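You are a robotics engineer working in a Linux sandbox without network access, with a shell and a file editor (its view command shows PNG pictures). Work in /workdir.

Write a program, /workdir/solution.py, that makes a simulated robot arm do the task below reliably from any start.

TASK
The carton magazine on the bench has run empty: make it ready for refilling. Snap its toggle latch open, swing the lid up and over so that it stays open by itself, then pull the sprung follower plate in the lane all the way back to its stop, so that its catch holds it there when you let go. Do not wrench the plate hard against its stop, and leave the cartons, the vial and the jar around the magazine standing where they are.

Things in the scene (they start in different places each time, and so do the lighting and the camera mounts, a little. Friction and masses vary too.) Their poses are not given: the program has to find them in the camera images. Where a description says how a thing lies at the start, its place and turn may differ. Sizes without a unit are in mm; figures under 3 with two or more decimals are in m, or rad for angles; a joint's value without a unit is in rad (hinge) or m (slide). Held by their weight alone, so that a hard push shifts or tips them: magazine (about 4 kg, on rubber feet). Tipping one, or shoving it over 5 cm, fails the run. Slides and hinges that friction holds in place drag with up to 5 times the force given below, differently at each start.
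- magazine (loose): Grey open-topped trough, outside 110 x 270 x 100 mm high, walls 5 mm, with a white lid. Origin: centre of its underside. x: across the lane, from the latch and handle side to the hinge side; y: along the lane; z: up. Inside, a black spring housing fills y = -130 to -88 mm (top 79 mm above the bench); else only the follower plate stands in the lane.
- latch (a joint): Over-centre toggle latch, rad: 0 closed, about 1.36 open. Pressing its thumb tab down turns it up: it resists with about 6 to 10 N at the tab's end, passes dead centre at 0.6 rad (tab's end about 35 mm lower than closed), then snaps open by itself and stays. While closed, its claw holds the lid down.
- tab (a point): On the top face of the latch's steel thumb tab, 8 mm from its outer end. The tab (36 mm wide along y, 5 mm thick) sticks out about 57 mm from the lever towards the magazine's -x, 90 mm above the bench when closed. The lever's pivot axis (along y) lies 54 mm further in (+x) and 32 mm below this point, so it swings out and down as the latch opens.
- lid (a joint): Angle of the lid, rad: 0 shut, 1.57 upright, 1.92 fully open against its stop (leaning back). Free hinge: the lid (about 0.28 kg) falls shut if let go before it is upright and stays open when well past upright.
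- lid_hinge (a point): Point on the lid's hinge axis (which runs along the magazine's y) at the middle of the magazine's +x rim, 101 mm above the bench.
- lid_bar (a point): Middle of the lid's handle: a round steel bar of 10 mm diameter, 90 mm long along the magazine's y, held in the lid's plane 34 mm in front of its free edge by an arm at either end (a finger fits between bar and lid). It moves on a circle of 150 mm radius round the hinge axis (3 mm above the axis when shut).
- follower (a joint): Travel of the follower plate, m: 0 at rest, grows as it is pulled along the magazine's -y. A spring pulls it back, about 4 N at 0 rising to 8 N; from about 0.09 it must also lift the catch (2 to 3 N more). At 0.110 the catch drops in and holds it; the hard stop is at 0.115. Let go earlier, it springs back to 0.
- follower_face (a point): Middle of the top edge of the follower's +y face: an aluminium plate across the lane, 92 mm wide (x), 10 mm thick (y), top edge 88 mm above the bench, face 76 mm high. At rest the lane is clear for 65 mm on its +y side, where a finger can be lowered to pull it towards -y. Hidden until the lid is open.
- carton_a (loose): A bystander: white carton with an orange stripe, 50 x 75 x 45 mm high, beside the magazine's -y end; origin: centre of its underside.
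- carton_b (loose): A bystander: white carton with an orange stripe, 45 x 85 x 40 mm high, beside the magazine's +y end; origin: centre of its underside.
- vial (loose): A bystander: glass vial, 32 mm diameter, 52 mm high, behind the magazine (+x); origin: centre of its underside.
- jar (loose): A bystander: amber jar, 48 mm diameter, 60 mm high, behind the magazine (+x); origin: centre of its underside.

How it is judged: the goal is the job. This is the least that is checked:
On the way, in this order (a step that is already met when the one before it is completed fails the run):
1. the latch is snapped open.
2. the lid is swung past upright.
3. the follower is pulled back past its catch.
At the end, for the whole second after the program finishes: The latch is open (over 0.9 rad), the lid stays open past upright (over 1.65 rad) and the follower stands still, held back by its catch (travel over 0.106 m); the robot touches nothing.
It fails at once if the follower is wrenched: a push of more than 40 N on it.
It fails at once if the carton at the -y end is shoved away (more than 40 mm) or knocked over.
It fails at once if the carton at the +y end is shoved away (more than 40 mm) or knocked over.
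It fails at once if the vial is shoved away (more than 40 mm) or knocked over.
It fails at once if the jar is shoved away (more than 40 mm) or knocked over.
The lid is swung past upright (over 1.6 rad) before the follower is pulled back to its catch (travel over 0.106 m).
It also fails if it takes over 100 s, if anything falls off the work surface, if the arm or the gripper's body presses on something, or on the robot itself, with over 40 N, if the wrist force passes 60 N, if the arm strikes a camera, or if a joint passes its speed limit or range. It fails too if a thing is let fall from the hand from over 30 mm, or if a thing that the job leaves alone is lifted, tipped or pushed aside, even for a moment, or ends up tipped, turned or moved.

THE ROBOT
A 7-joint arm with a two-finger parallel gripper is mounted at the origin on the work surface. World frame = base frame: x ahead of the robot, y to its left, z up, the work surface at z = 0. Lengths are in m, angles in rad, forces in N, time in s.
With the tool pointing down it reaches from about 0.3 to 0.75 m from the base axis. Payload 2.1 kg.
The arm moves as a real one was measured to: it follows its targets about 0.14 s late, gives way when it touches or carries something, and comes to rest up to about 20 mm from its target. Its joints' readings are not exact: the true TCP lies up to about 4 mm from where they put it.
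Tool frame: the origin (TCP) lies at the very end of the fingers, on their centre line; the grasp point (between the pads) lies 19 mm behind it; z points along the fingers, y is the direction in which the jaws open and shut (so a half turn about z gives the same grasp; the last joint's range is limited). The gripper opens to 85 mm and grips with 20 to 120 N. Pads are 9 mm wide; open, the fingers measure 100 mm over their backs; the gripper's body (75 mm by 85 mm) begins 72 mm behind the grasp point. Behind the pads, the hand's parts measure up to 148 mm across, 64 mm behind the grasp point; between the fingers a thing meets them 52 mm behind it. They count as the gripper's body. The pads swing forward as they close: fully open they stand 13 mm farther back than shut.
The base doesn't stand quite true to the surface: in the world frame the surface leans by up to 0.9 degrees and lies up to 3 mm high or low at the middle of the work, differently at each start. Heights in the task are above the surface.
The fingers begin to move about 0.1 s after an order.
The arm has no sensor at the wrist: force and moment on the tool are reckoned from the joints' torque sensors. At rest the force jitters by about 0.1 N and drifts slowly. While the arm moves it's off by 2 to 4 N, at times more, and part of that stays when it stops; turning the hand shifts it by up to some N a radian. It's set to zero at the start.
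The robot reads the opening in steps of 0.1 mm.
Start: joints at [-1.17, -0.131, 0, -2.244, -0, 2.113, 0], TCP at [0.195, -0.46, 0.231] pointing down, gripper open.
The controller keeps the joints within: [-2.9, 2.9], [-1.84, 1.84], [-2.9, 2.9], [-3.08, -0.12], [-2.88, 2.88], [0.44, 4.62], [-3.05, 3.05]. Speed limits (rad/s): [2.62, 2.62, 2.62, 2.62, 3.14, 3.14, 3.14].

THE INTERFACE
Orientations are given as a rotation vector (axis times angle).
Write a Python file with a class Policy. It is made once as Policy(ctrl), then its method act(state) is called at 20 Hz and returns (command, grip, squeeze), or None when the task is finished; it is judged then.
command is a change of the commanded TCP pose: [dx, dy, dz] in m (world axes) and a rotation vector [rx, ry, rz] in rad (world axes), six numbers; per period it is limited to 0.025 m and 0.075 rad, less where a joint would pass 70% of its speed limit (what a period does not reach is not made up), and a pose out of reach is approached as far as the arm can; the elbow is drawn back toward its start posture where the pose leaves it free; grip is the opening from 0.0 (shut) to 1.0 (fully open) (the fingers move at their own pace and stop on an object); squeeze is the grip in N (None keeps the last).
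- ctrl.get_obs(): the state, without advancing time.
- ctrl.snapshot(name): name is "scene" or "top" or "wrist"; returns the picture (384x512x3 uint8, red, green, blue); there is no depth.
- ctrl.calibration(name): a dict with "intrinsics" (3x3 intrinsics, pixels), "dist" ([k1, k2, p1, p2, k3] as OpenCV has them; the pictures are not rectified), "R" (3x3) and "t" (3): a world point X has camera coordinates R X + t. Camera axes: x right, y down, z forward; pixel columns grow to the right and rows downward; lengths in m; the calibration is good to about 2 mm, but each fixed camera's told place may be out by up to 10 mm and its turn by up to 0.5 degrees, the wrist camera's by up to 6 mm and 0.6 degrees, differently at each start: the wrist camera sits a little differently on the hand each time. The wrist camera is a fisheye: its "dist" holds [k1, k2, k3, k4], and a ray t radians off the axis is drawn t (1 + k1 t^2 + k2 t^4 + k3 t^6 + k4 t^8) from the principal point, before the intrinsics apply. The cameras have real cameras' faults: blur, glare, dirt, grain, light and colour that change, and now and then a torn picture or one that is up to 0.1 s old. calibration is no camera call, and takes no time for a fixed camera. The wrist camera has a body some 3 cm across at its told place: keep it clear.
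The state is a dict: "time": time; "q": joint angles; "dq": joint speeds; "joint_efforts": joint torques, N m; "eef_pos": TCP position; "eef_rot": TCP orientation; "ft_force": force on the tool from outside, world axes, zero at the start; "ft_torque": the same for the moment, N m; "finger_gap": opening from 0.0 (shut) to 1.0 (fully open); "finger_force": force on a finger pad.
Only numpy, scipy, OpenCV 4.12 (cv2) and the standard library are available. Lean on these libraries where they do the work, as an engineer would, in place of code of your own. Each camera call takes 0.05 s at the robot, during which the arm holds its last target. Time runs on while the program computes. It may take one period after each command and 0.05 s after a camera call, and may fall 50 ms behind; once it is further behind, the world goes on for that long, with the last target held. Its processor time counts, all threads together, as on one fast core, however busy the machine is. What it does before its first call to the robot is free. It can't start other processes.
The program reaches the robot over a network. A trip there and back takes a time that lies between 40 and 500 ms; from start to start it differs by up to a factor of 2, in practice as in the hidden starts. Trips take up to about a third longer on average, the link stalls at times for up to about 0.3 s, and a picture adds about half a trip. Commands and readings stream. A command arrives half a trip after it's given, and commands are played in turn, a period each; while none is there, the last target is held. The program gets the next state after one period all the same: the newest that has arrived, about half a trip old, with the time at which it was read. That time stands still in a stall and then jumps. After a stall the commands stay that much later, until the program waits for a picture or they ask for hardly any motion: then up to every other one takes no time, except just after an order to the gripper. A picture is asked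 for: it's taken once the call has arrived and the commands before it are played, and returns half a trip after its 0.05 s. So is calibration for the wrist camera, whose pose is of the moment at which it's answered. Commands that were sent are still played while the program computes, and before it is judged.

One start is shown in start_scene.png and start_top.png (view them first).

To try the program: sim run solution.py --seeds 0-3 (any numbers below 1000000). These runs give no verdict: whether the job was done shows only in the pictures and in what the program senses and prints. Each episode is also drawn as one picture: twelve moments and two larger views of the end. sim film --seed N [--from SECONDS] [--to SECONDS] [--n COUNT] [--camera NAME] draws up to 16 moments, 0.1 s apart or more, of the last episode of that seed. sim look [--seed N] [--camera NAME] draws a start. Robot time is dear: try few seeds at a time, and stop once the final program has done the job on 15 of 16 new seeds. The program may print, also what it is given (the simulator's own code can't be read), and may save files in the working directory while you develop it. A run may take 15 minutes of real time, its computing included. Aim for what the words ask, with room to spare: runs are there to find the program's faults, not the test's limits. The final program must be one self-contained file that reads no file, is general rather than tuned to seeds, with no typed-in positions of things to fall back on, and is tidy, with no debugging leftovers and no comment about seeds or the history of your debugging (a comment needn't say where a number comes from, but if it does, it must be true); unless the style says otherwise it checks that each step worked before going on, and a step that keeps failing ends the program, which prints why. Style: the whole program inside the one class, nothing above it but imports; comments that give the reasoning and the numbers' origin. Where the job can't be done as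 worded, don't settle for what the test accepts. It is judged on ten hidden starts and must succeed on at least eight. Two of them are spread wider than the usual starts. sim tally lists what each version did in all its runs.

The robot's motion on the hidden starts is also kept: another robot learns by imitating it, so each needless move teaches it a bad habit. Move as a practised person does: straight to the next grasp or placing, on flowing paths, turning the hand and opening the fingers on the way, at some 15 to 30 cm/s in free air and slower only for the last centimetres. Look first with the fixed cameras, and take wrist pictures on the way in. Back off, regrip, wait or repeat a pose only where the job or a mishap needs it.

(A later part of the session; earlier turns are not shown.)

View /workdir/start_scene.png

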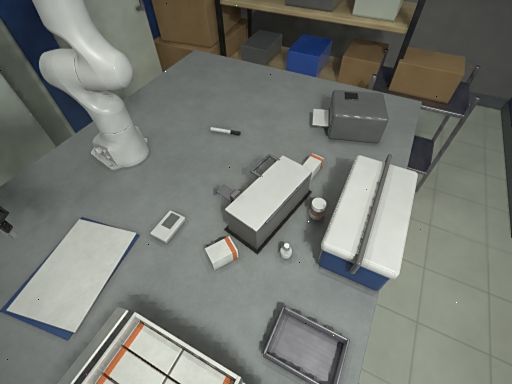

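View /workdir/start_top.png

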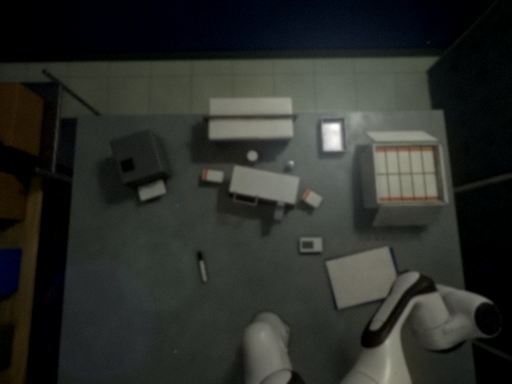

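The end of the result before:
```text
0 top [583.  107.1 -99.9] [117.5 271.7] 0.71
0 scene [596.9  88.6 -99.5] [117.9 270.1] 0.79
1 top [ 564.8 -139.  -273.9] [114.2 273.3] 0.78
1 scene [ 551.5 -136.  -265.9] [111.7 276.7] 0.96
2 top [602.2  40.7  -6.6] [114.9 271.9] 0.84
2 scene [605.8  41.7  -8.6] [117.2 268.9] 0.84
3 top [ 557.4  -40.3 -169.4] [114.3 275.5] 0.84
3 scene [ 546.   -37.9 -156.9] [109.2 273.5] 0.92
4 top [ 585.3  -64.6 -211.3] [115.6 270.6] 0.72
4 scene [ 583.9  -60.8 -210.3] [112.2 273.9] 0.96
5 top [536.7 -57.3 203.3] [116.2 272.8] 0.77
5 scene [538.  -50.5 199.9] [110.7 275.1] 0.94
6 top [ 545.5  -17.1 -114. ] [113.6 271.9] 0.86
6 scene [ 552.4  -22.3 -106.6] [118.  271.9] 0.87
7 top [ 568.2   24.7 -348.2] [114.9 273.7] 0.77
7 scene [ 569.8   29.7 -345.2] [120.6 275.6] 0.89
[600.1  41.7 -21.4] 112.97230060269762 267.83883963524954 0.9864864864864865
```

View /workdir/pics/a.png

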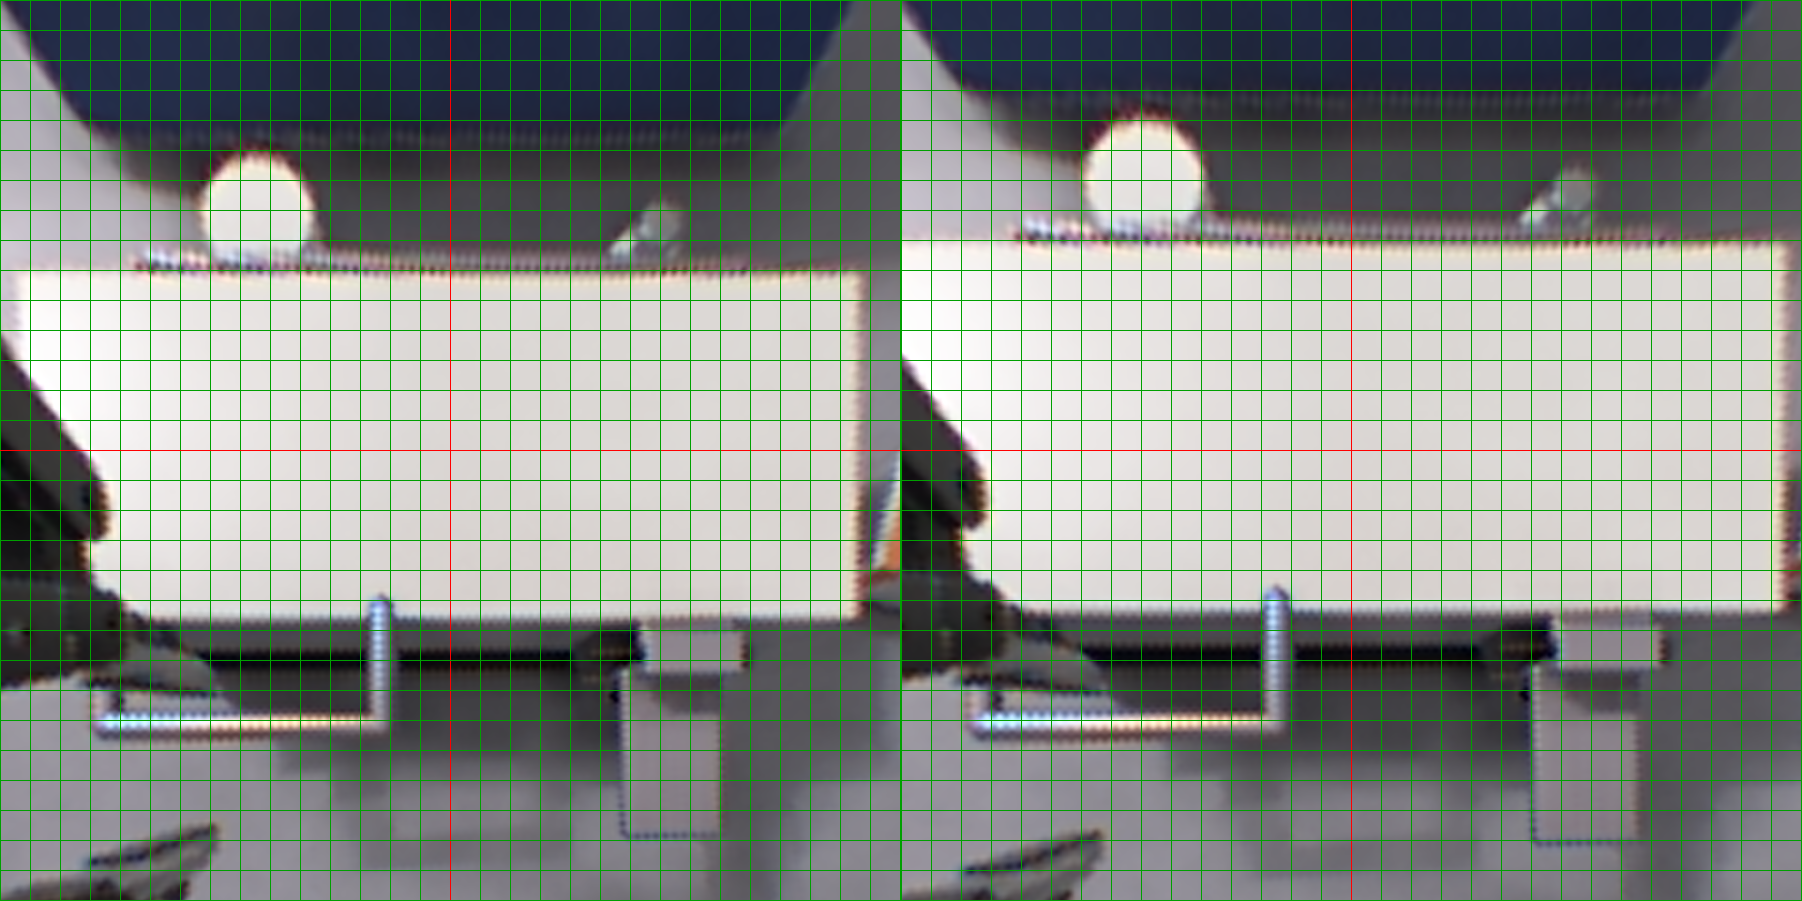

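```bash
cd /workdir; cat > solution.py <<'E'
from collections import deque

import cv2
import numpy as np
from scipy import ndimage
from scipy.optimize import least_squares
from scipy.spatial.transform import Rotation


class Policy:
    DT = 0.05
    LID_HALF = np.array([0.057, 0.136])
    LID_TOP = 0.107
    TAB = np.array([-0.123, -0.080, 0.090])
    BAR = np.array([-0.092, 0.066, 0.104])
    HINGE = np.array([0.058, 0.066, 0.101])
    FACE_Y = 0.065
    FAST, TURN = 0.28, 1.2

    class Failed(Exception):
        pass

    def __init__(self, ctrl):
        self.ctrl = ctrl
        self.grip = 1.0
        self.script = self.job()

    def act(self, state):
        self.state = state
        try:
            return next(self.script), self.grip, 20.0
        except StopIteration:
            return None
        except self.Failed as why:
            print("Stopped:", why)
            return None

    # ---- frames
    def world(self, points, pose=None):
        x, y, z, yaw = self.pose if pose is None else pose
        return np.asarray(points) @ Rotation.from_euler("z", yaw).as_matrix().T + [x, y, z]

    def local(self, vector):
        return Rotation.from_euler("z", -self.pose[3]).apply(vector)

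    def tcp(self):
        return self.local(self.state["eef_pos"] - self.pose[:3])

    def force(self):
        return self.local(self.state["ft_force"])

    # ---- vision
    @staticmethod
    def project(cal, points):
        rays = points.reshape(-1, 3) @ cal["R"].T + cal["t"]
        model = cv2.fisheye if len(cal["dist"]) == 4 else cv2
        pixels = model.projectPoints(rays[None], np.zeros(3), np.zeros(3), cal["intrinsics"], cal["dist"])[0]
        return pixels.reshape(points.shape[:-1] + (2,)).astype(np.float32)

    def sample(self, view, points):
        gray, cal = view
        return cv2.remap(gray, self.project(cal, points), None, cv2.INTER_LINEAR, borderMode=cv2.BORDER_REPLICATE)

    def picture(self, name):
        gray = cv2.cvtColor(self.ctrl.snapshot(name), cv2.COLOR_RGB2GRAY).astype(np.float32)
        if name != "wrist":
            return gray, self.ctrl.calibration(name)
        return gray, self.ctrl.calibration(name)

    def search_lid(self, views):
        step = 0.004
        x, y = np.meshgrid(np.arange(0.1, 1.0, step), np.arange(-0.55, 0.55, step), indexing="ij")
        yaws = np.radians(np.arange(-60, 61, 3))
        scores = []
        for view in views:
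            flat = np.log(self.sample(view, np.dstack([x, y, np.full_like(x, self.LID_TOP)])) + 12)
            gx, gy = np.gradient(cv2.GaussianBlur(flat, (0, 0), 1.0))
            per_yaw = []
            for yaw in yaws:
                c, s = float(np.cos(yaw)), float(np.sin(yaw))
                axes = np.array([[c, s], [-s, c]]) * self.LID_HALF[:, None] / step
                sides = []
                for k, rise in enumerate((gx * c + gy * s, gy * c - gx * s)):
                    edge = np.tanh(rise / 0.04)
                    line = sum(np.roll(edge, np.rint(t * axes[1 - k]).astype(int), (0, 1))
                               for t in np.linspace(-0.9, 0.9, 9)) / 9
                    sides += [sign * np.roll(line, np.rint(sign * axes[k]).astype(int), (0, 1)) for sign in (1, -1)]
                per_yaw.append((np.mean(sides, 0) + np.min(sides, 0)) / 2)
            scores.append(np.array(per_yaw))
        joint = np.mean([ndimage.maximum_filter(s, (3, 9, 9)) for s in scores], 0)
        joint *= (np.hypot(x, y) > 0.3) & (np.hypot(x, y) < 0.8)
        k, i, j = np.unravel_index(joint.argmax(), joint.shape)
        if joint[k, i, j] < 0.55:
            return None
        near = np.s_[max(k - 1, 0):k + 2, i - 4:i + 5, j - 4:j + 5]
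        poses = []
        for score in scores:
            a, b, c = np.unravel_index(score[near].argmax(), score[near].shape)
            poses.append([x[near[1:]][b, c], y[near[1:]][b, c], 0.0, yaws[near[0]][a]])
        return np.array(poses)

    def fit_lid(self, view, pose):
        hx, hy = self.LID_HALF
        rim = [(s * hx, t * hy, self.LID_TOP, s, 0, 0) for s in (1, -1) for t in np.linspace(-0.95, 0.95, 30)]
        rim += [(t * hx, s * hy, self.LID_TOP, 0, s, 0) for s in (1, -1) for t in np.linspace(-0.9, 0.9, 15)]
        points, normals = np.hsplit(np.array(rim), 2)
        cal = view[1]
        eye = -cal["R"].T @ cal["t"]
        if len(cal["dist"]) == 4:
            u, v = self.project(cal, self.world(points + 0.008 * normals, pose)).T
            seen = v < 203 + 0.35 * np.abs(u - 260)
            points, normals = points[seen], normals[seen]
        for reach in (0.018, 0.006):
            offsets = np.arange(-reach, reach, 0.00025)
            across = self.world(points[:, None] + normals[:, None] * offsets[:, None], pose)
            slope = ndimage.gaussian_filter1d(self.sample(view, across), 4, axis=1, order=1)
            rays = across[np.arange(len(points)), slope.argmin(1)] - eye

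            def misses(p):
                hits = eye + rays * ((p[2] + self.LID_TOP - eye[2]) / rays[:, 2:])
                hits = Rotation.from_euler("z", -p[3]).apply(hits - p[:3])
                return np.r_[((hits - points) * normals).sum(1), 0.2 * p[2]]

            fit = least_squares(misses, pose, loss="cauchy", f_scale=0.0015)
            pose = fit.x
        good = np.abs(fit.fun[:-1]) < 0.003
        ends = normals[:, 1] != 0
        return pose if good[~ends].mean() > 0.6 and good[ends].sum() >= 8 else None

    def find_magazine(self):
        for _ in range(3):
            views = [self.picture("top"), self.picture("scene")]
            guesses = self.search_lid(views)
            if guesses is not None:
                fits = [self.fit_lid(v, g) for v, g in zip(views, guesses)]
                fits = [f for f in fits if f is not None]
                if fits:
                    return np.mean(fits, 0) * [1, 1, 0, 1]
        raise self.Failed("the fixed cameras do not show the magazine's lid")

    def look_at_lid(self):
        for _ in range(3):
            fit = self.fit_lid(self.picture("wrist"), self.pose)
            if fit is not None:
                return fit
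        raise self.Failed("the wrist camera does not show the magazine's lid")

    # ---- motion
    def step(self, point, yaw, mend=(1, 1, 1)):
        self.aim, self.yaw = np.array(point), yaw
        self.trail.append(self.aim)
        if self.state["time"] > self.mended_at:
            self.mended_at = self.state["time"]
            self.trim += Rotation.from_euler("z", self.pose[3]).apply(self.off_path() * mend) * 2.0 * self.DT
            self.trim = np.clip(self.trim, -0.02, 0.02)
        turn = Rotation.from_euler("xz", [np.pi, yaw])
        move = self.aim + self.trim - self.sent_pos
        spin = (turn * self.sent_rot.inv()).as_rotvec()
        move *= 0.024 / max(np.linalg.norm(move), 0.024)
        spin *= 0.072 / max(np.linalg.norm(spin), 0.072)
        self.sent_pos = self.sent_pos + move
        self.sent_rot = Rotation.from_rotvec(spin) * self.sent_rot
        return np.r_[move, spin]

    def off_path(self):
        past = np.array(self.trail)[:-3] - self.state["eef_pos"]
        start, leg = past[:-1], np.diff(past, axis=0)
        share = np.clip(-(start * leg).sum(1) / ((leg * leg).sum(1) + 1e-12), 0, 1)
        gaps = start + share[:, None] * leg
        return self.local(gaps[np.linalg.norm(gaps, axis=1).argmin()])

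    def path(self, *legs, blend=9):
        knots, times = [np.r_[self.aim, self.yaw]], [0.0]
        for point, yaw, speed in legs:
            knots.append(np.r_[self.world(point), self.pose[3] + yaw])
            change = knots[-1] - knots[-2]
            times.append(times[-1] + max(np.linalg.norm(change[:3]) / speed, abs(change[3]) / self.TURN, 1e-3))
        ticks = np.arange(-blend + 2, np.ceil(times[-1] / self.DT) + blend) * self.DT
        window = np.hanning(blend + 2)[1:-1]
        return np.array([np.convolve(np.interp(ticks, times, k), window / window.sum(), "valid")
                         for k in np.transpose(knots)]).T

    def follow(self, path, until=lambda: False, mend=(1, 1, 1)):
        for pose in path:
            if until():
                return True
            yield self.step(pose[:3], pose[3], mend)
        return False

    def hold(self, seconds, until=lambda: False, mend=(1, 1, 1)):
        return (yield from self.follow([np.r_[self.aim, self.yaw]] * round(seconds / self.DT), until, mend))

    # ---- job
    def job(self):
        self.aim = self.sent_pos = self.state["eef_pos"].copy()
        self.sent_rot = Rotation.from_rotvec(self.state["eef_rot"])
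        heading = self.sent_rot.apply([1, 0, 0])
        self.yaw = np.arctan2(heading[1], heading[0])
        self.trim, self.mended_at = np.zeros(3), 0.0
        self.trail = deque([self.aim] * 13, maxlen=13)
        self.pose = rough = self.find_magazine()
        self.grip = 0.0
        yield from self.follow(self.path(([-0.125, -0.125, 0.17], -1.2, self.FAST), blend=15), mend=(0, 0, 0))
        yield from self.hold(0.15, mend=(0, 0, 0))
        first = self.look_at_lid()
        self.pose = 0.7 * first + 0.3 * rough
        yield from self.open_latch()
        yield from self.hold(0.15)
        second = self.look_at_lid()
        self.pose = 0.45 * (first + second) + 0.1 * rough
        print(rough, first, second)
        yield from self.open_lid()
        yield from self.follow(self.path(([0.0, 0.1, 0.27], 0.5, 0.2), ([-0.005, 0.1, 0.13], 0, 0.2)))
        yield from self.hold(0.5)
        self.picture("wrist"); self.picture("scene")

    def open_latch(self):
        x, y, z = self.TAB
        yield from self.follow(self.path(([x + 0.003, y, z + 0.04], 0, self.FAST), ([x + 0.003, y, z + 0.012], 0, 0.1),
                                         ([x - 0.007, y, 0.038], 0, 0.06)), mend=(0.5, 1, 0))
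        self.grip = 0.0
        path = self.path(([x - 0.04, y, 0.05], 0, 0.15), ([x - 0.04, y + 0.02, 0.125], 0.2, self.FAST),
                         (self.BAR + [0, 0, 0.04], np.pi / 2, self.FAST))
        yield from self.follow(path[:18])
        self.grip = 0.35
        yield from self.follow(path[18:])

    def open_lid(self):
        yield from self.follow(self.path((self.BAR + [0, 0, 0.015], np.pi / 2, 0.12), (self.BAR - [0, 0, 0.022], np.pi / 2, 0.08)))
        yield from self.hold(0.15)
        self.grip = 0.0
        rest = self.force()
        yield from self.hold(1.0, until=lambda: self.state["finger_force"] > 5)
        hinge = self.HINGE - [0, 0, 0.022]
        u = np.linspace(0, 1, 52)
        for angle in 0.02 + 1.86 * (1 - np.cos(np.pi * u)) / 2:
            arm = self.tcp() - hinge
            along = np.cross([0, 1, 0], arm) / np.hypot(arm[0], arm[2])
            push = self.force() - rest
            push -= along * (push @ along)
            self.trim += Rotation.from_euler("z", self.pose[3]).apply(push) * 0.0015 * self.DT
            yield self.step(self.world(hinge + 0.15 * np.array([-np.cos(angle), 0, np.sin(angle)])), self.yaw, (0, 0, 0))
        yield from self.hold(0.2, mend=(0, 0, 0))
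        self.grip = 0.4
        yield from self.hold(0.35, mend=(0, 0, 0))
        yield from self.follow(self.path(([0.105, 0.066, 0.275], np.pi / 2, 0.2)))
        self.grip = 0.0
E
cat > dev/wrap.py <<'E'

import pickle, time
Base=Policy
class Policy(Base):
    def __init__(s,ctrl):
        s.log=[];s.pics=[];super().__init__(ctrl)
    def picture(s,name):
        snap=s.ctrl.snapshot; keep=[]
        class C:
            def __getattr__(_,n): return getattr(real,n)
            def snapshot(_,n): keep.append(snap(n)); return keep[0]
        real=s.ctrl; s.ctrl=C(); v=super().picture(name); s.ctrl=real
        s.pics.append((name,keep[0],v[1],real.get_obs(),getattr(s,'pose',None))); return v
    def act(s,st):
        r=super().act(st)
        g=s.script; names=[]
        while g is not None and g.gi_frame is not None: names.append(g.gi_code.co_name); g=g.gi_yieldfrom
        if hasattr(s,'pose'): s.log.append((st,s.aim.copy(),s.trim.copy(),s.pose.copy(),s.grip,'/'.join(names[1:])))
        if r is None:
            f='/workdir/data/r%d.pkl'%(time.time()*100%1e9); pickle.dump((s.log,s.pics),open(f,'wb')); print(f)
        return r
E
cat > dev/show.py <<'E'
import sys,glob,pickle,numpy as np
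from scipy.spatial.transform import Rotation as Ro
np.set_printoptions(precision=1,suppress=True,linewidth=200,formatter={'float':lambda v:'%6.1f'%v})
f=sys.argv[1] if len(sys.argv)>1 and sys.argv[1]!='-' else sorted(glob.glob('data/r*.pkl'))[-1]
log,pics=pickle.load(open(f,'rb')); n=int(sys.argv[2]) if len(sys.argv)>2 else 2
t0,t1=(float(sys.argv[3]),float(sys.argv[4])) if len(sys.argv)>3 else (0,999)
for st,aim,trim,pose,g,nm in log[::n]:
    if not t0<=st['time']<=t1: continue
    L=Ro.from_euler('z',-pose[3]).apply
    print('%5.2f'%st['time'],L(aim-pose[:3])*1e3,L(st['eef_pos']-pose[:3])*1e3,L(trim)*1e3,L(st['ft_force']),'%.2f %.0f'%(st['finger_gap'],st['finger_force']),nm)
E
cat > dev/run.sh <<'E'
cat solution.py dev/wrap.py > dev/logged.py; sim run dev/logged.py --seeds $1
E
sh dev/run.sh 1; python dev/show.py
```

```text
seed 1: ran (19.67 s, 0.35 s of it while the program computed)
  peaks (forces smoothed over 0.04 s; joint_speed as a share of its limit): {'wrist_N': 8.51, 'joint_speed': 0.41}
  printed:
    [ 0.58601042  0.10100735 -0.         -0.09493156] [ 0.58373895  0.08651732  0.00355483 -0.10645711] [ 0.59591025  0.09053088 -0.00348856 -0.09892171]
    /workdir/data/r921666027.pkl
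seed 1 drawn, picture: /workdir/pics/film_10_1.png
1 run
 0.00 [-336.0 -595.8  230.8] [-336.0 -595.9  230.8] [   0.0    0.0    0.0] [   0.0    0.0    0.0] 1.00 0 follow
 0.92 [-335.5 -594.7  230.7] [-336.0 -595.9  230.8] [   0.0    0.0    0.0] [  -0.1    0.0   -0.0] 1.00 0 follow
 1.01 [-333.6 -590.5  230.1] [-336.0 -595.9  230.8] [   0.0    0.0    0.0] [  -0.1    0.1    0.0] 1.00 0 follow
 1.12 [-329.3 -580.9  228.9] [-336.0 -595.9  230.8] [   0.0    0.0    0.0] [   0.1    0.1   -0.3] 0.94 0 follow
 1.22 [-322.2 -565.1  226.9] [-335.9 -595.8  230.8] [   0.0    0.0    0.0] [  -0.2   -0.1    0.4] 0.78 0 follow
 1.32 [-312.7 -544.0  224.1] [-335.2 -594.5  230.0] [   0.0    0.0    0.0] [  -0.6   -0.1    1.5] 0.61 0 follow
 1.42 [-301.8 -519.7  221.0] [-332.6 -590.3  227.4] [   0.0    0.0    0.0] [  -0.9   -1.0    0.6] 0.43 0 follow
 1.52 [-290.5 -494.4  217.7] [-326.7 -581.0  223.4] [   0.0    0.0    0.0] [  -0.5   -1.6    0.4] 0.26 0 follow
 1.62 [-279.1 -469.0  214.4] [-317.6 -566.0  219.3] [   0.0    0.0    0.0] [  -0.6   -0.5    0.1] 0.08 0 follow
 1.73 [-267.8 -443.6  211.2] [-304.4 -543.0  215.7] [   0.0    0.0    0.0] [  -0.0   -0.9   -0.0] 0.00 0 follow
 1.82 [-256.4 -418.2  207.9] [-291.9 -519.3  213.4] [   0.0    0.0    0.0] [  -1.0   -1.4    0.2] 0.00 0 follow
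 1.92 [-245.0 -392.9  204.6] [-279.0 -491.8  211.2] [   0.0    0.0    0.0] [  -0.1   -1.0    0.5] 0.00 0 follow
 2.02 [-233.6 -367.5  201.3] [-266.4 -461.9  208.8] [   0.0    0.0    0.0] [   1.1   -0.2    0.0] 0.00 0 follow
 2.12 [-222.3 -342.1  198.1] [-256.6 -437.3  206.4] [   0.0    0.0    0.0] [  -0.1   -1.5   -0.0] 0.00 0 follow
 2.22 [-210.9 -316.7  194.8] [-246.1 -411.0  203.3] [   0.0    0.0    0.0] [   0.1   -0.7    0.7] 0.00 0 follow
 2.32 [-199.5 -291.4  191.5] [-235.5 -385.1  200.0] [   0.0    0.0    0.0] [  -1.0   -0.6   -0.0] 0.00 0 follow
 2.42 [-188.2 -266.0  188.2] [-224.8 -359.3  196.6] [   0.0    0.0    0.0] [  -0.5   -1.0    1.0] 0.00 0 follow
 2.52 [-176.8 -240.6  184.9] [-213.9 -333.6  193.2] [   0.0    0.0    0.0] [  -0.0   -0.7    0.5] 0.00 0 follow
 2.62 [-165.4 -215.2  181.7] [-203.1 -308.0  190.0] [   0.0    0.0    0.0] [   1.1   -0.3   -0.5] 0.00 0 follow
 2.72 [-154.2 -190.2  178.4] [-192.9 -282.6  187.5] [   0.0    0.0    0.0] [  -0.1   -0.2   -1.1] 0.00 0 follow
 2.82 [-143.8 -167.0  175.4] [-183.5 -257.5  186.2] [   0.0    0.0    0.0] [   0.1   -0.7   -0.5] 0.00 0 follow
 2.92 [-135.3 -148.1  173.0] [-175.1 -233.0  184.7] [   0.0    0.0    0.0] [  -0.3   -1.4   -0.7] 0.00 0 follow
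 3.02 [-129.5 -135.0  171.3] [-167.5 -209.0  181.9] [   0.0    0.0    0.0] [   0.4   -0.3    1.3] 0.00 0 follow
 3.12 [-126.3 -128.0  170.4] [-159.4 -185.2  178.7] [   0.0    0.0    0.0] [   0.7    0.3    0.2] 0.00 0 follow
 3.21 [-125.2 -125.4  170.1] [-151.7 -164.5  176.2] [   0.0    0.0    0.0] [   0.6   -0.2    0.2] 0.00 0 follow
 3.32 [-125.0 -125.0  170.0] [-143.5 -144.2  173.5] [   0.0    0.0    0.0] [  -0.7    0.7    0.7] 0.00 0 follow
 3.42 [-125.0 -125.0  170.0] [-137.9 -131.6  171.5] [   0.0    0.0    0.0] [  -0.1    0.9    0.1] 0.00 0 hold/follow
 3.52 [-125.0 -125.0  170.0] [-134.2 -124.8  169.5] [   0.0    0.0    0.0] [   1.2    1.3   -0.5] 0.00 0 hold/follow
 4.08 [-123.4 -115.6  167.3] [-130.2 -115.2  166.4] [   0.7   -0.6    0.0] [  -1.0    1.7   -1.1] 0.00 0 open_latch/follow
 4.17 [-123.3 -114.4  166.1] [-130.2 -115.1  166.4] [   1.3   -1.0    0.0] [  -0.8    1.5   -1.0] 0.00 0 open_latch/follow
 4.28 [-123.1 -112.0  163.5] [-130.2 -115.1  166.4] [   1.9   -1.4    0.0] [  -0.8    1.4   -0.9] 0.00 0 open_latch/follow
 4.37 [-122.8 -108.6  160.0] [-130.2 -115.7  166.6] [   2.6   -1.4    0.0] [  -1.6    1.5   -1.3] 0.00 0 open_latch/follow
 4.48 [-122.4 -105.0  156.2] [-129.8 -115.8  166.4] [   3.2   -1.3    0.0] [  -0.5   -0.0   -0.6] 0.00 0 open_latch/follow
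 4.58 [-122.1 -101.4  152.4] [-129.1 -114.2  165.3] [   3.8   -1.3    0.0] [   0.4    0.4    0.9] 0.00 0 open_latch/follow
 4.67 [-121.7  -97.8  148.6] [-128.1 -111.2  163.0] [   4.3   -1.4    0.0] [   0.0    0.4    1.0] 0.00 0 open_latch/follow
 4.77 [-121.4  -94.2  144.9] [-127.2 -107.9  159.8] [   4.8   -1.4    0.0] [   0.1    0.5    1.5] 0.00 0 open_latch/follow
 4.88 [-121.0  -90.6  141.1] [-126.1 -103.9  155.4] [   5.2   -1.5    0.0] [   0.9    0.2    1.2] 0.00 0 open_latch/follow
 4.97 [-120.7  -87.0  137.3] [-125.2 -100.3  151.1] [   5.5   -1.5    0.0] [   0.9    0.8    0.7] 0.00 0 open_latch/follow
 5.07 [-120.3  -83.6  133.1] [-124.4  -97.0  147.3] [   5.8   -1.5    0.0] [   1.0    0.9    0.4] 0.00 0 open_latch/follow
 5.16 [-120.1  -81.2  127.2] [-123.8  -93.8  143.7] [   6.1   -1.5    0.0] [   0.4    1.5    1.7] 0.00 0 open_latch/follow
 5.27 [-120.0  -80.2  119.1] [-123.0  -90.0  139.6] [   6.3   -1.4    0.0] [   0.9    2.2    0.6] 0.00 0 open_latch/follow
 5.37 [-120.1  -80.0  109.8] [-122.3  -86.5  135.9] [   6.5   -1.3    0.0] [   0.8    2.5    1.7] 0.00 0 open_latch/follow
 5.47 [-120.5  -80.0  101.5] [-121.2  -83.2  131.4] [   6.6   -1.3    0.0] [   1.0    2.7    0.5] 0.00 0 open_latch/follow
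 5.58 [-121.2  -80.0   94.6] [-119.6  -80.9  125.4] [   6.6   -1.2    0.0] [   0.1    2.4    1.6] 0.00 0 open_latch/follow
 5.66 [-122.1  -80.0   88.6] [-118.3  -80.1  120.0] [   6.4   -1.3    0.0] [   0.5    3.7    1.5] 0.00 0 open_latch/follow
 5.77 [-123.0  -80.0   82.6] [-116.9  -79.6  110.8] [   6.1   -1.3    0.0] [   1.3    2.7    1.5] 0.00 0 open_latch/follow
 5.87 [-124.0  -80.0   76.7] [-116.6  -79.5  101.9] [   5.8   -1.4    0.0] [   0.7    3.1    0.5] 0.00 0 open_latch/follow
 5.97 [-124.9  -80.0   70.8] [-117.0  -79.5   93.9] [   5.3   -1.5    0.0] [   0.4    3.4    1.1] 0.00 0 open_latch/follow
 6.08 [-125.8  -80.0   64.8] [-119.1  -79.6   87.7] [   5.0   -1.6    0.0] [  -1.1    3.7    8.4] -0.00 4 open_latch/follow
 6.16 [-126.7  -80.0   58.9] [-120.0  -79.6   86.0] [   4.7   -1.7    0.0] [  -2.3    3.6    7.7] -0.00 4 open_latch/follow
 6.28 [-127.7  -80.0   53.0] [-121.4  -79.7   83.5] [   4.6   -1.8    0.0] [  -2.3    3.7    7.1] -0.00 3 open_latch/follow
 6.38 [-128.6  -80.0   47.1] [-123.3  -79.7   79.3] [   4.5   -1.8    0.0] [  -2.1    3.3    6.4] -0.00 3 open_latch/follow
 6.47 [-129.4  -80.0   42.1] [-125.4  -79.8   73.1] [   4.6   -1.9    0.0] [   0.4    3.8    4.3] -0.00 2 open_latch/follow
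 6.57 [-129.8  -80.0   39.0] [-127.0  -79.9   66.0] [   4.7   -1.9    0.0] [   0.1    4.8    3.2] -0.00 1 open_latch/follow
 6.67 [-130.0  -80.0   38.1] [-127.7  -79.9   57.0] [   4.8   -1.9    0.0] [   0.3    4.1    2.2] -0.00 0 open_latch/follow
 6.78 [-130.0  -80.0   38.0] [-127.5  -80.3   48.5] [   4.8   -1.9    0.0] [   1.5    4.1    1.2] 0.00 0 open_latch/follow
 6.88 [-130.8  -80.0   38.3] [-129.2  -81.0   41.9] [   4.6   -1.8    0.0] [   1.2    3.5    0.0] 0.00 0 open_latch/follow
 6.97 [-135.1  -80.0   39.9] [-129.1  -81.2   37.7] [   4.5   -1.5    0.1] [   2.2    4.1    1.4] 0.00 0 open_latch/follow
 7.08 [-144.5  -79.8   43.9] [-129.0  -81.3   36.8] [   4.3   -1.3    0.3] [   1.5    3.1    1.7] -0.00 0 open_latch/follow
 7.17 [-155.0  -78.4   53.2] [-129.0  -81.2   36.8] [   4.1   -1.0    0.5] [   1.3    2.9    1.4] 0.00 0 open_latch/follow
 7.28 [-161.2  -74.3   70.6] [-129.3  -80.9   36.6] [   3.9   -0.8    0.8] [   2.1    2.9    1.3] 0.00 0 open_latch/follow
 7.38 [-162.6  -67.8   93.9] [-132.2  -80.1   35.9] [   4.0   -0.8    1.2] [   2.6    2.1    0.4] 0.00 0 open_latch/follow
 7.47 [-161.0  -59.6  113.9] [-137.0  -78.8   37.4] [   4.2   -0.9    1.8] [   1.7    2.8   -1.8] 0.00 0 open_latch/follow
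 7.58 [-157.0  -49.9  124.5] [-142.9  -76.3   45.5] [   4.1   -1.5    1.7] [   1.3    2.9   -1.9] 0.00 0 open_latch/follow
 7.67 [-151.3  -39.2  128.1] [-146.8  -72.9   61.2] [   2.8   -2.4    0.8] [   1.9    3.7   -2.0] 0.00 0 open_latch/follow
 7.78 [-145.1  -28.2  129.8] [-148.8  -66.9   86.8] [   0.0   -3.1    0.8] [   1.0    3.6   -1.2] 0.00 0 open_latch/follow
 7.88 [-138.8  -17.1  131.5] [-148.6  -59.5  109.6] [  -2.6   -3.4    1.2] [   1.2    3.7   -0.1] 0.00 0 open_latch/follow
 7.97 [-132.6   -6.1  133.1] [-147.2  -50.7  124.5] [  -4.5   -2.8    1.7] [   1.0    4.0    0.9] 0.00 0 open_latch/follow
 8.07 [-126.4    4.9  134.8] [-145.8  -41.7  130.1] [  -5.6   -2.2    1.4] [  -0.3    4.1    0.7] 0.10 0 open_latch/follow
 8.16 [-120.2   16.0  136.5] [-144.9  -32.8  132.3] [  -6.1   -1.8    0.8] [   0.9    3.9   -0.6] 0.26 0 open_latch/follow
 8.28 [-114.0   27.0  138.1] [-142.8  -20.7  134.4] [  -5.9   -1.8    0.1] [  -0.5    2.6    0.1] 0.35 0 open_latch/follow
 8.38 [-107.8   38.0  139.8] [-139.2   -9.3  136.3] [  -5.2   -2.1   -0.7] [  -0.7    4.4    0.5] 0.35 0 open_latch/follow
 8.47 [-101.6   49.0  141.4] [-134.9    1.7  137.7] [  -4.2   -2.5   -1.4] [  -2.0    4.4    1.1] 0.35 0 open_latch/follow
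 8.57 [ -96.3   58.4  142.8] [-128.7   14.5  139.0] [  -3.0   -3.1   -2.1] [  -1.4    4.1   -1.1] 0.35 0 open_latch/follow
 8.68 [ -93.1   64.0  143.7] [-121.9   26.9  139.9] [  -1.8   -3.7   -2.6] [  -1.7    4.7   -0.2] 0.35 0 open_latch/follow
 8.77 [ -92.1   65.9  144.0] [-116.2   36.0  140.4] [  -0.6   -4.3   -3.0] [  -1.5    6.1   -0.1] 0.35 0 open_latch/follow
 8.88 [ -92.0   66.0  144.0] [-108.2   47.8  140.9] [   0.3   -4.8   -3.0] [  -2.4    4.8   -0.0] 0.35 0 open_latch/follow
 8.97 [ -92.0   66.0  144.0] [-103.1   54.5  140.9] [   1.1   -5.3   -2.9] [  -2.9    5.3   -0.6] 0.35 0 hold/follow
 9.07 [ -97.0   66.7  146.3] [-103.3   60.8  142.5] [   1.5   -5.6   -2.4] [  -2.4    4.4   -0.2] 0.35 0 open_lid/follow
 9.61 [ -96.7   66.6  144.5] [ -98.0   61.2  141.4] [   1.2   -5.5   -1.5] [  -3.2    6.0    0.3] 0.35 0 open_lid/follow
 9.72 [ -95.6   66.5  138.6] [ -98.1   61.4  141.4] [   1.0   -5.1   -0.6] [  -2.9    6.1    0.6] 0.35 0 open_lid/follow
 9.82 [ -94.0   66.3  129.0] [ -98.1   61.4  141.4] [   1.3   -4.0   -0.2] [  -3.2    6.0    0.6] 0.35 0 open_lid/follow
 9.93 [ -92.6   66.1  118.7] [ -98.1   61.2  141.3] [   1.7   -3.0   -0.2] [  -3.5    5.9    0.6] 0.35 0 open_lid/follow
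10.02 [ -92.1   66.0  109.8] [ -98.4   61.0  140.1] [   2.2   -1.9   -0.1] [  -3.0    5.8    1.0] 0.35 0 open_lid/follow
10.12 [ -92.0   66.0  101.6] [ -99.5   60.7  135.4] [   2.9   -0.7   -0.0] [  -2.5    5.3    2.2] 0.35 0 open_lid/follow
10.22 [ -92.0   66.0   93.7] [ -98.8   61.4  127.5] [   3.9    0.3    0.1] [  -2.9    5.0    0.2] 0.35 0 open_lid/follow
10.32 [ -92.0   66.0   87.1] [ -97.8   62.5  118.2] [   4.9    1.1    0.2] [  -2.7    5.6    1.6] 0.35 0 open_lid/follow
10.43 [ -92.0   66.0   83.2] [ -96.9   63.7  106.8] [   5.9    1.6    0.2] [  -2.3    6.0    1.6] 0.35 0 open_lid/follow
10.53 [ -92.0   66.0   82.1] [ -96.3   64.7   96.6] [   6.8    1.9    0.2] [  -3.2    6.4    0.3] 0.35 0 open_lid/follow
10.62 [ -92.0   66.0   82.0] [ -95.8   65.4   89.7] [   7.6    2.1    0.2] [  -1.6    4.9   -0.2] 0.35 0 open_lid/hold/follow
10.72 [ -92.0   66.0   82.0] [ -95.0   66.1   84.3] [   8.2    2.1    0.2] [  -1.6    4.9    0.8] 0.35 0 open_lid/hold/follow
10.82 [ -92.0   66.0   82.0] [ -94.0   66.6   81.4] [   8.7    2.0    0.3] [  -1.7    5.9    1.0] 0.35 0 open_lid/hold/follow
10.92 [ -92.0   66.0   82.0] [ -92.8   66.9   80.8] [   8.9    1.8    0.5] [  -2.1    5.9    0.4] 0.35 0 open_lid/hold/follow
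11.02 [ -92.0   66.0   82.0] [ -91.4   67.2   81.4] [   8.9    1.6    0.7] [  -2.1    6.1    0.0] 0.35 0 open_lid/hold/follow
11.12 [ -92.0   66.0   82.0] [ -90.3   67.3   82.2] [   8.6    1.3    0.7] [  -2.4    5.8   -1.0] 0.22 0 open_lid/hold/follow
11.22 [ -92.0   66.0   82.3] [ -91.8   67.4   82.2] [   7.5    1.0    0.7] [  -6.4   -0.5    4.3] 0.10 22 open_lid
11.32 [ -91.9   66.0   84.4] [ -91.7   67.3   82.2] [   6.7    0.8    0.7] [  -7.6    2.8    4.9] 0.10 22 open_lid
11.43 [ -91.7   66.0   88.6] [ -91.7   67.2   82.2] [   5.9    0.5    0.7] [  -7.6    2.9    5.3] 0.10 22 open_lid
11.53 [ -91.2   66.0   94.7] [ -91.7   67.2   82.2] [   5.2    0.2    0.7] [  -7.5    2.9    5.6] 0.10 22 open_lid
11.62 [ -90.1   66.0  102.8] [ -91.7   67.2   82.2] [   4.5   -0.1    0.7] [  -7.0    3.3    3.9] 0.10 22 open_lid
11.72 [ -88.2   66.0  112.5] [ -91.7   67.2   82.4] [   4.0   -0.3    0.8] [  -5.6    3.8    0.6] 0.10 21 open_lid
11.82 [ -85.2   66.0  123.7] [ -91.7   67.1   82.7] [   3.7   -0.4    0.8] [  -4.8    4.4   -2.7] 0.10 21 open_lid
11.93 [ -80.8   66.0  136.0] [ -91.6   67.1   84.8] [   3.4   -0.5    0.8] [  -4.5    5.0   -3.4] 0.10 21 open_lid
12.02 [ -74.7   66.0  148.9] [ -91.4   67.1   90.0] [   3.1   -0.4    0.8] [  -4.7    5.3   -4.0] 0.10 21 open_lid
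12.12 [ -66.8   66.0  162.1] [ -90.3   67.1  100.1] [   2.8   -0.2    0.8] [  -6.0    6.5   -4.0] 0.10 21 open_lid
12.22 [ -57.2   66.0  175.1] [ -88.2   67.1  112.2] [   2.2    0.1    0.9] [  -8.1    7.2   -2.5] 0.10 21 open_lid
12.32 [ -45.7   66.0  187.4] [ -84.3   67.2  126.3] [   1.8    0.2    1.1] [  -7.0    5.7   -3.0] 0.10 21 open_lid
12.42 [ -32.7   66.0  198.5] [ -79.2   67.2  140.1] [   1.4    0.5    1.3] [  -7.6    6.8   -1.4] 0.10 21 open_lid
12.53 [ -18.5   66.0  208.0] [ -70.9   67.3  156.6] [   1.0    0.7    1.5] [  -7.2    6.7   -1.3] 0.10 21 open_lid
12.62 [  -3.4   66.0  215.9] [ -61.1   67.4  171.9] [   1.1    1.2    1.4] [  -4.1    7.7   -4.4] 0.10 20 open_lid
12.73 [  12.0   66.0  221.8] [ -47.1   67.6  188.3] [   1.4    1.6    1.1] [  -2.5    8.0   -3.6] 0.10 20 open_lid
12.82 [  27.3   66.0  225.8] [ -35.0   67.7  199.4] [   1.9    1.9    0.5] [  -2.5    7.2   -3.7] 0.10 20 open_lid
12.93 [  42.0   66.0  228.1] [ -22.7   67.9  208.7] [   2.0    2.2    0.3] [  -5.5    6.8   -2.3] 0.10 20 open_lid
13.03 [  55.6   66.0  229.0] [  -8.6   68.0  217.2] [   2.1    2.3    0.3] [  -5.9    6.1   -0.0] 0.10 20 open_lid
13.13 [  68.0   66.0  228.7] [   5.8   68.1  223.9] [   2.0    2.4    0.3] [  -6.1    5.8    1.7] 0.10 19 open_lid
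13.22 [  78.7   66.0  227.6] [  19.6   68.2  228.8] [   2.0    2.7    0.5] [  -5.8    6.8    1.9] 0.10 19 open_lid
13.32 [  87.6   66.0  226.1] [  34.6   68.3  232.5] [   1.9    2.9    0.8] [  -5.0    6.4    3.0] 0.10 19 open_lid
13.43 [  94.6   66.0  224.5] [  48.9   68.4  234.6] [   1.9    3.1    1.1] [  -4.5    6.3    2.4] 0.10 19 open_lid
13.52 [  99.6   66.0  223.1] [  61.0   68.5  234.5] [   1.9    3.3    1.7] [  -4.9    6.1    4.9] 0.10 20 open_lid
13.63 [ 102.6   66.0  222.2] [  74.8   68.5  233.2] [   1.9    3.3    2.1] [  -4.1    5.5    3.9] 0.10 20 open_lid
13.72 [ 103.6   66.0  221.9] [  83.8   68.6  231.7] [   2.0    3.5    2.4] [  -4.4    6.3    3.1] 0.10 20 open_lid
13.82 [ 103.6   66.0  221.9] [  91.6   68.7  230.0] [   2.0    3.5    2.4] [  -3.2    6.5    4.1] 0.10 20 open_lid/hold/follow
13.93 [ 103.6   66.0  221.9] [  97.2   68.7  228.5] [   2.0    3.5    2.4] [  -4.2    5.4    2.5] 0.10 20 open_lid/hold/follow
14.03 [ 103.6   66.0  221.9] [ 100.7   68.8  227.4] [   2.0    3.5    2.4] [  -3.4    5.1    4.1] 0.10 20 open_lid/hold/follow
14.11 [ 103.6   66.0  221.9] [ 102.2   68.8  227.0] [   2.0    3.5    2.4] [  -3.5    4.9    4.0] 0.10 20 open_lid/hold/follow
14.22 [ 103.6   66.0  221.9] [ 102.6   68.8  226.8] [   2.0    3.5    2.4] [  -3.4    5.3    3.6] 0.10 20 open_lid/hold/follow
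14.32 [ 103.6   66.0  222.1] [ 102.5   68.7  226.0] [   2.1    3.2    2.0] [  -3.5    5.8    0.7] 0.23 0 open_lid/follow
14.43 [ 103.7   66.0  225.1] [ 102.2   68.6  223.6] [   2.4    2.7    1.6] [  -2.7    5.7    0.1] 0.39 0 open_lid/follow
14.53 [ 104.0   66.0  235.1] [ 101.9   68.5  221.5] [   2.7    2.2    1.5] [  -2.5    6.1    0.4] 0.40 0 open_lid/follow
14.62 [ 104.4   66.0  251.3] [ 101.9   68.5  221.0] [   3.1    1.7    1.7] [  -2.3    6.5    0.3] 0.40 0 open_lid/follow
14.72 [ 104.8   66.0  265.9] [ 102.5   68.7  221.9] [   3.3    1.2    1.8] [  -2.1    5.9   -0.1] 0.40 0 open_lid/follow
14.82 [ 105.0   66.0  273.2] [ 103.1   68.9  226.6] [   3.5    0.6    1.8] [  -2.3    6.4   -1.5] 0.40 0 open_lid/follow
14.91 [ 105.0   66.0  274.9] [ 103.5   68.8  235.2] [   3.6    0.0    1.8] [  -3.8    6.2   -1.7] 0.40 0 open_lid/follow
15.03 [ 104.9   66.0  275.0] [ 104.7   68.5  252.6] [   3.6   -0.5    1.8] [  -2.2    5.3   -1.1] 0.40 0 follow
15.12 [ 103.1   66.6  274.9] [ 106.0   68.1  266.4] [   3.4   -1.0    1.8] [  -3.0    5.4    1.0] 0.40 0 follow
15.22 [  97.2   68.5  274.6] [ 106.9   67.6  274.2] [   3.0   -1.3    1.8] [  -2.5    6.0   -1.6] 0.40 0 follow
15.31 [  87.2   71.8  274.2] [ 107.2   67.1  276.2] [   2.6   -1.5    1.6] [  -2.8    6.3   -1.8] 0.38 0 follow
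15.43 [  75.6   75.5  273.6] [ 107.3   66.7  275.8] [   2.1   -1.7    1.4] [  -2.1    6.0   -1.2] 0.18 0 follow
15.53 [  63.8   79.3  273.0] [ 106.6   66.6  274.7] [   1.8   -1.8    1.4] [  -2.0    6.0   -0.3] 0.01 0 follow
15.62 [  52.0   83.1  272.5] [ 103.0   67.6  271.7] [   1.6   -2.0    1.7] [  -1.5    5.0    0.3] 0.00 0 follow
15.73 [  40.3   87.0  271.9] [  96.1   71.3  268.7] [   1.4   -2.3    2.8] [  -0.8    5.9   -0.3] 0.00 0 follow
15.83 [  28.5   90.8  271.4] [  87.9   75.7  267.8] [   1.2   -2.9    4.0] [  -0.7    4.6   -0.3] 0.00 0 follow
15.93 [  16.9   94.5  270.5] [  78.6   79.8  268.1] [   0.8   -3.8    5.2] [  -0.3    6.1    0.5] 0.00 0 follow
16.03 [   7.1   97.6  266.5] [  65.9   84.4  269.2] [   0.4   -4.8    6.0] [  -0.9    4.7   -0.3] 0.00 0 follow
16.12 [   1.2   99.4  255.6] [  54.5   87.7  270.6] [   0.1   -5.8    6.5] [   1.2    5.2   -0.5] 0.00 0 follow
16.23 [  -1.0  100.0  238.3] [  41.8   90.7  271.9] [  -0.2   -6.6    6.6] [   1.1    4.9   -0.4] 0.00 0 follow
16.32 [  -1.8  100.0  218.5] [  29.6   93.1  272.3] [  -0.3   -7.2    6.5] [   1.1    5.4   -0.1] 0.00 0 follow
16.43 [  -2.6  100.0  198.5] [  19.1   94.8  269.5] [  -0.4   -7.4    6.6] [   1.7    4.2    1.5] 0.00 0 follow
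16.52 [  -3.3  100.0  178.5] [  11.8   95.2  260.6] [  -0.9   -7.2    7.6] [   0.6    6.0    2.2] 0.00 0 follow
16.62 [  -4.0  100.0  158.9] [   7.7   94.0  244.5] [  -2.4   -6.2    8.0] [   0.6    5.2    2.3] 0.00 0 follow
16.73 [  -4.6  100.0  142.4] [   3.9   91.2  222.5] [  -3.7   -4.6    8.1] [   1.2    4.5    1.1] 0.00 0 follow
16.83 [  -4.9  100.0  132.9] [   0.6   89.0  202.1] [  -4.5   -2.5    8.1] [   0.7    4.9    1.5] 0.00 0 follow
16.93 [  -5.0  100.0  130.2] [  -2.0   88.2  184.1] [  -4.8   -0.2    8.1] [   0.9    4.2    1.1] 0.00 0 follow
17.02 [  -5.0  100.0  130.0] [  -4.8   88.9  165.3] [  -4.8    2.1    8.1] [   1.7    3.3    1.5] 0.00 0 hold/follow
17.12 [  -5.0  100.0  130.0] [  -7.5   90.5  149.0] [  -4.2    4.1    8.1] [   0.3    4.3    0.7] 0.00 0 hold/follow
17.23 [  -5.0  100.0  130.0] [  -9.4   92.5  138.2] [  -3.4    5.6    8.1] [   1.0    4.5   -0.2] 0.00 0 hold/follow
17.33 [  -5.0  100.0  130.0] [ -10.0   94.5  133.8] [  -2.3    6.9    8.0] [   1.6    3.2   -0.5] 0.00 0 hold/follow
17.43 [  -5.0  100.0  130.0] [ -10.1   95.7  133.7] [  -1.3    7.8    7.9] [   1.8    2.9    0.4] 0.00 0 hold/follow
17.52 [  -5.0  100.0  130.0] [ -10.2   96.5  133.8] [  -0.8    8.1    7.7] [   1.7    2.5    0.3] 0.00 0
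```

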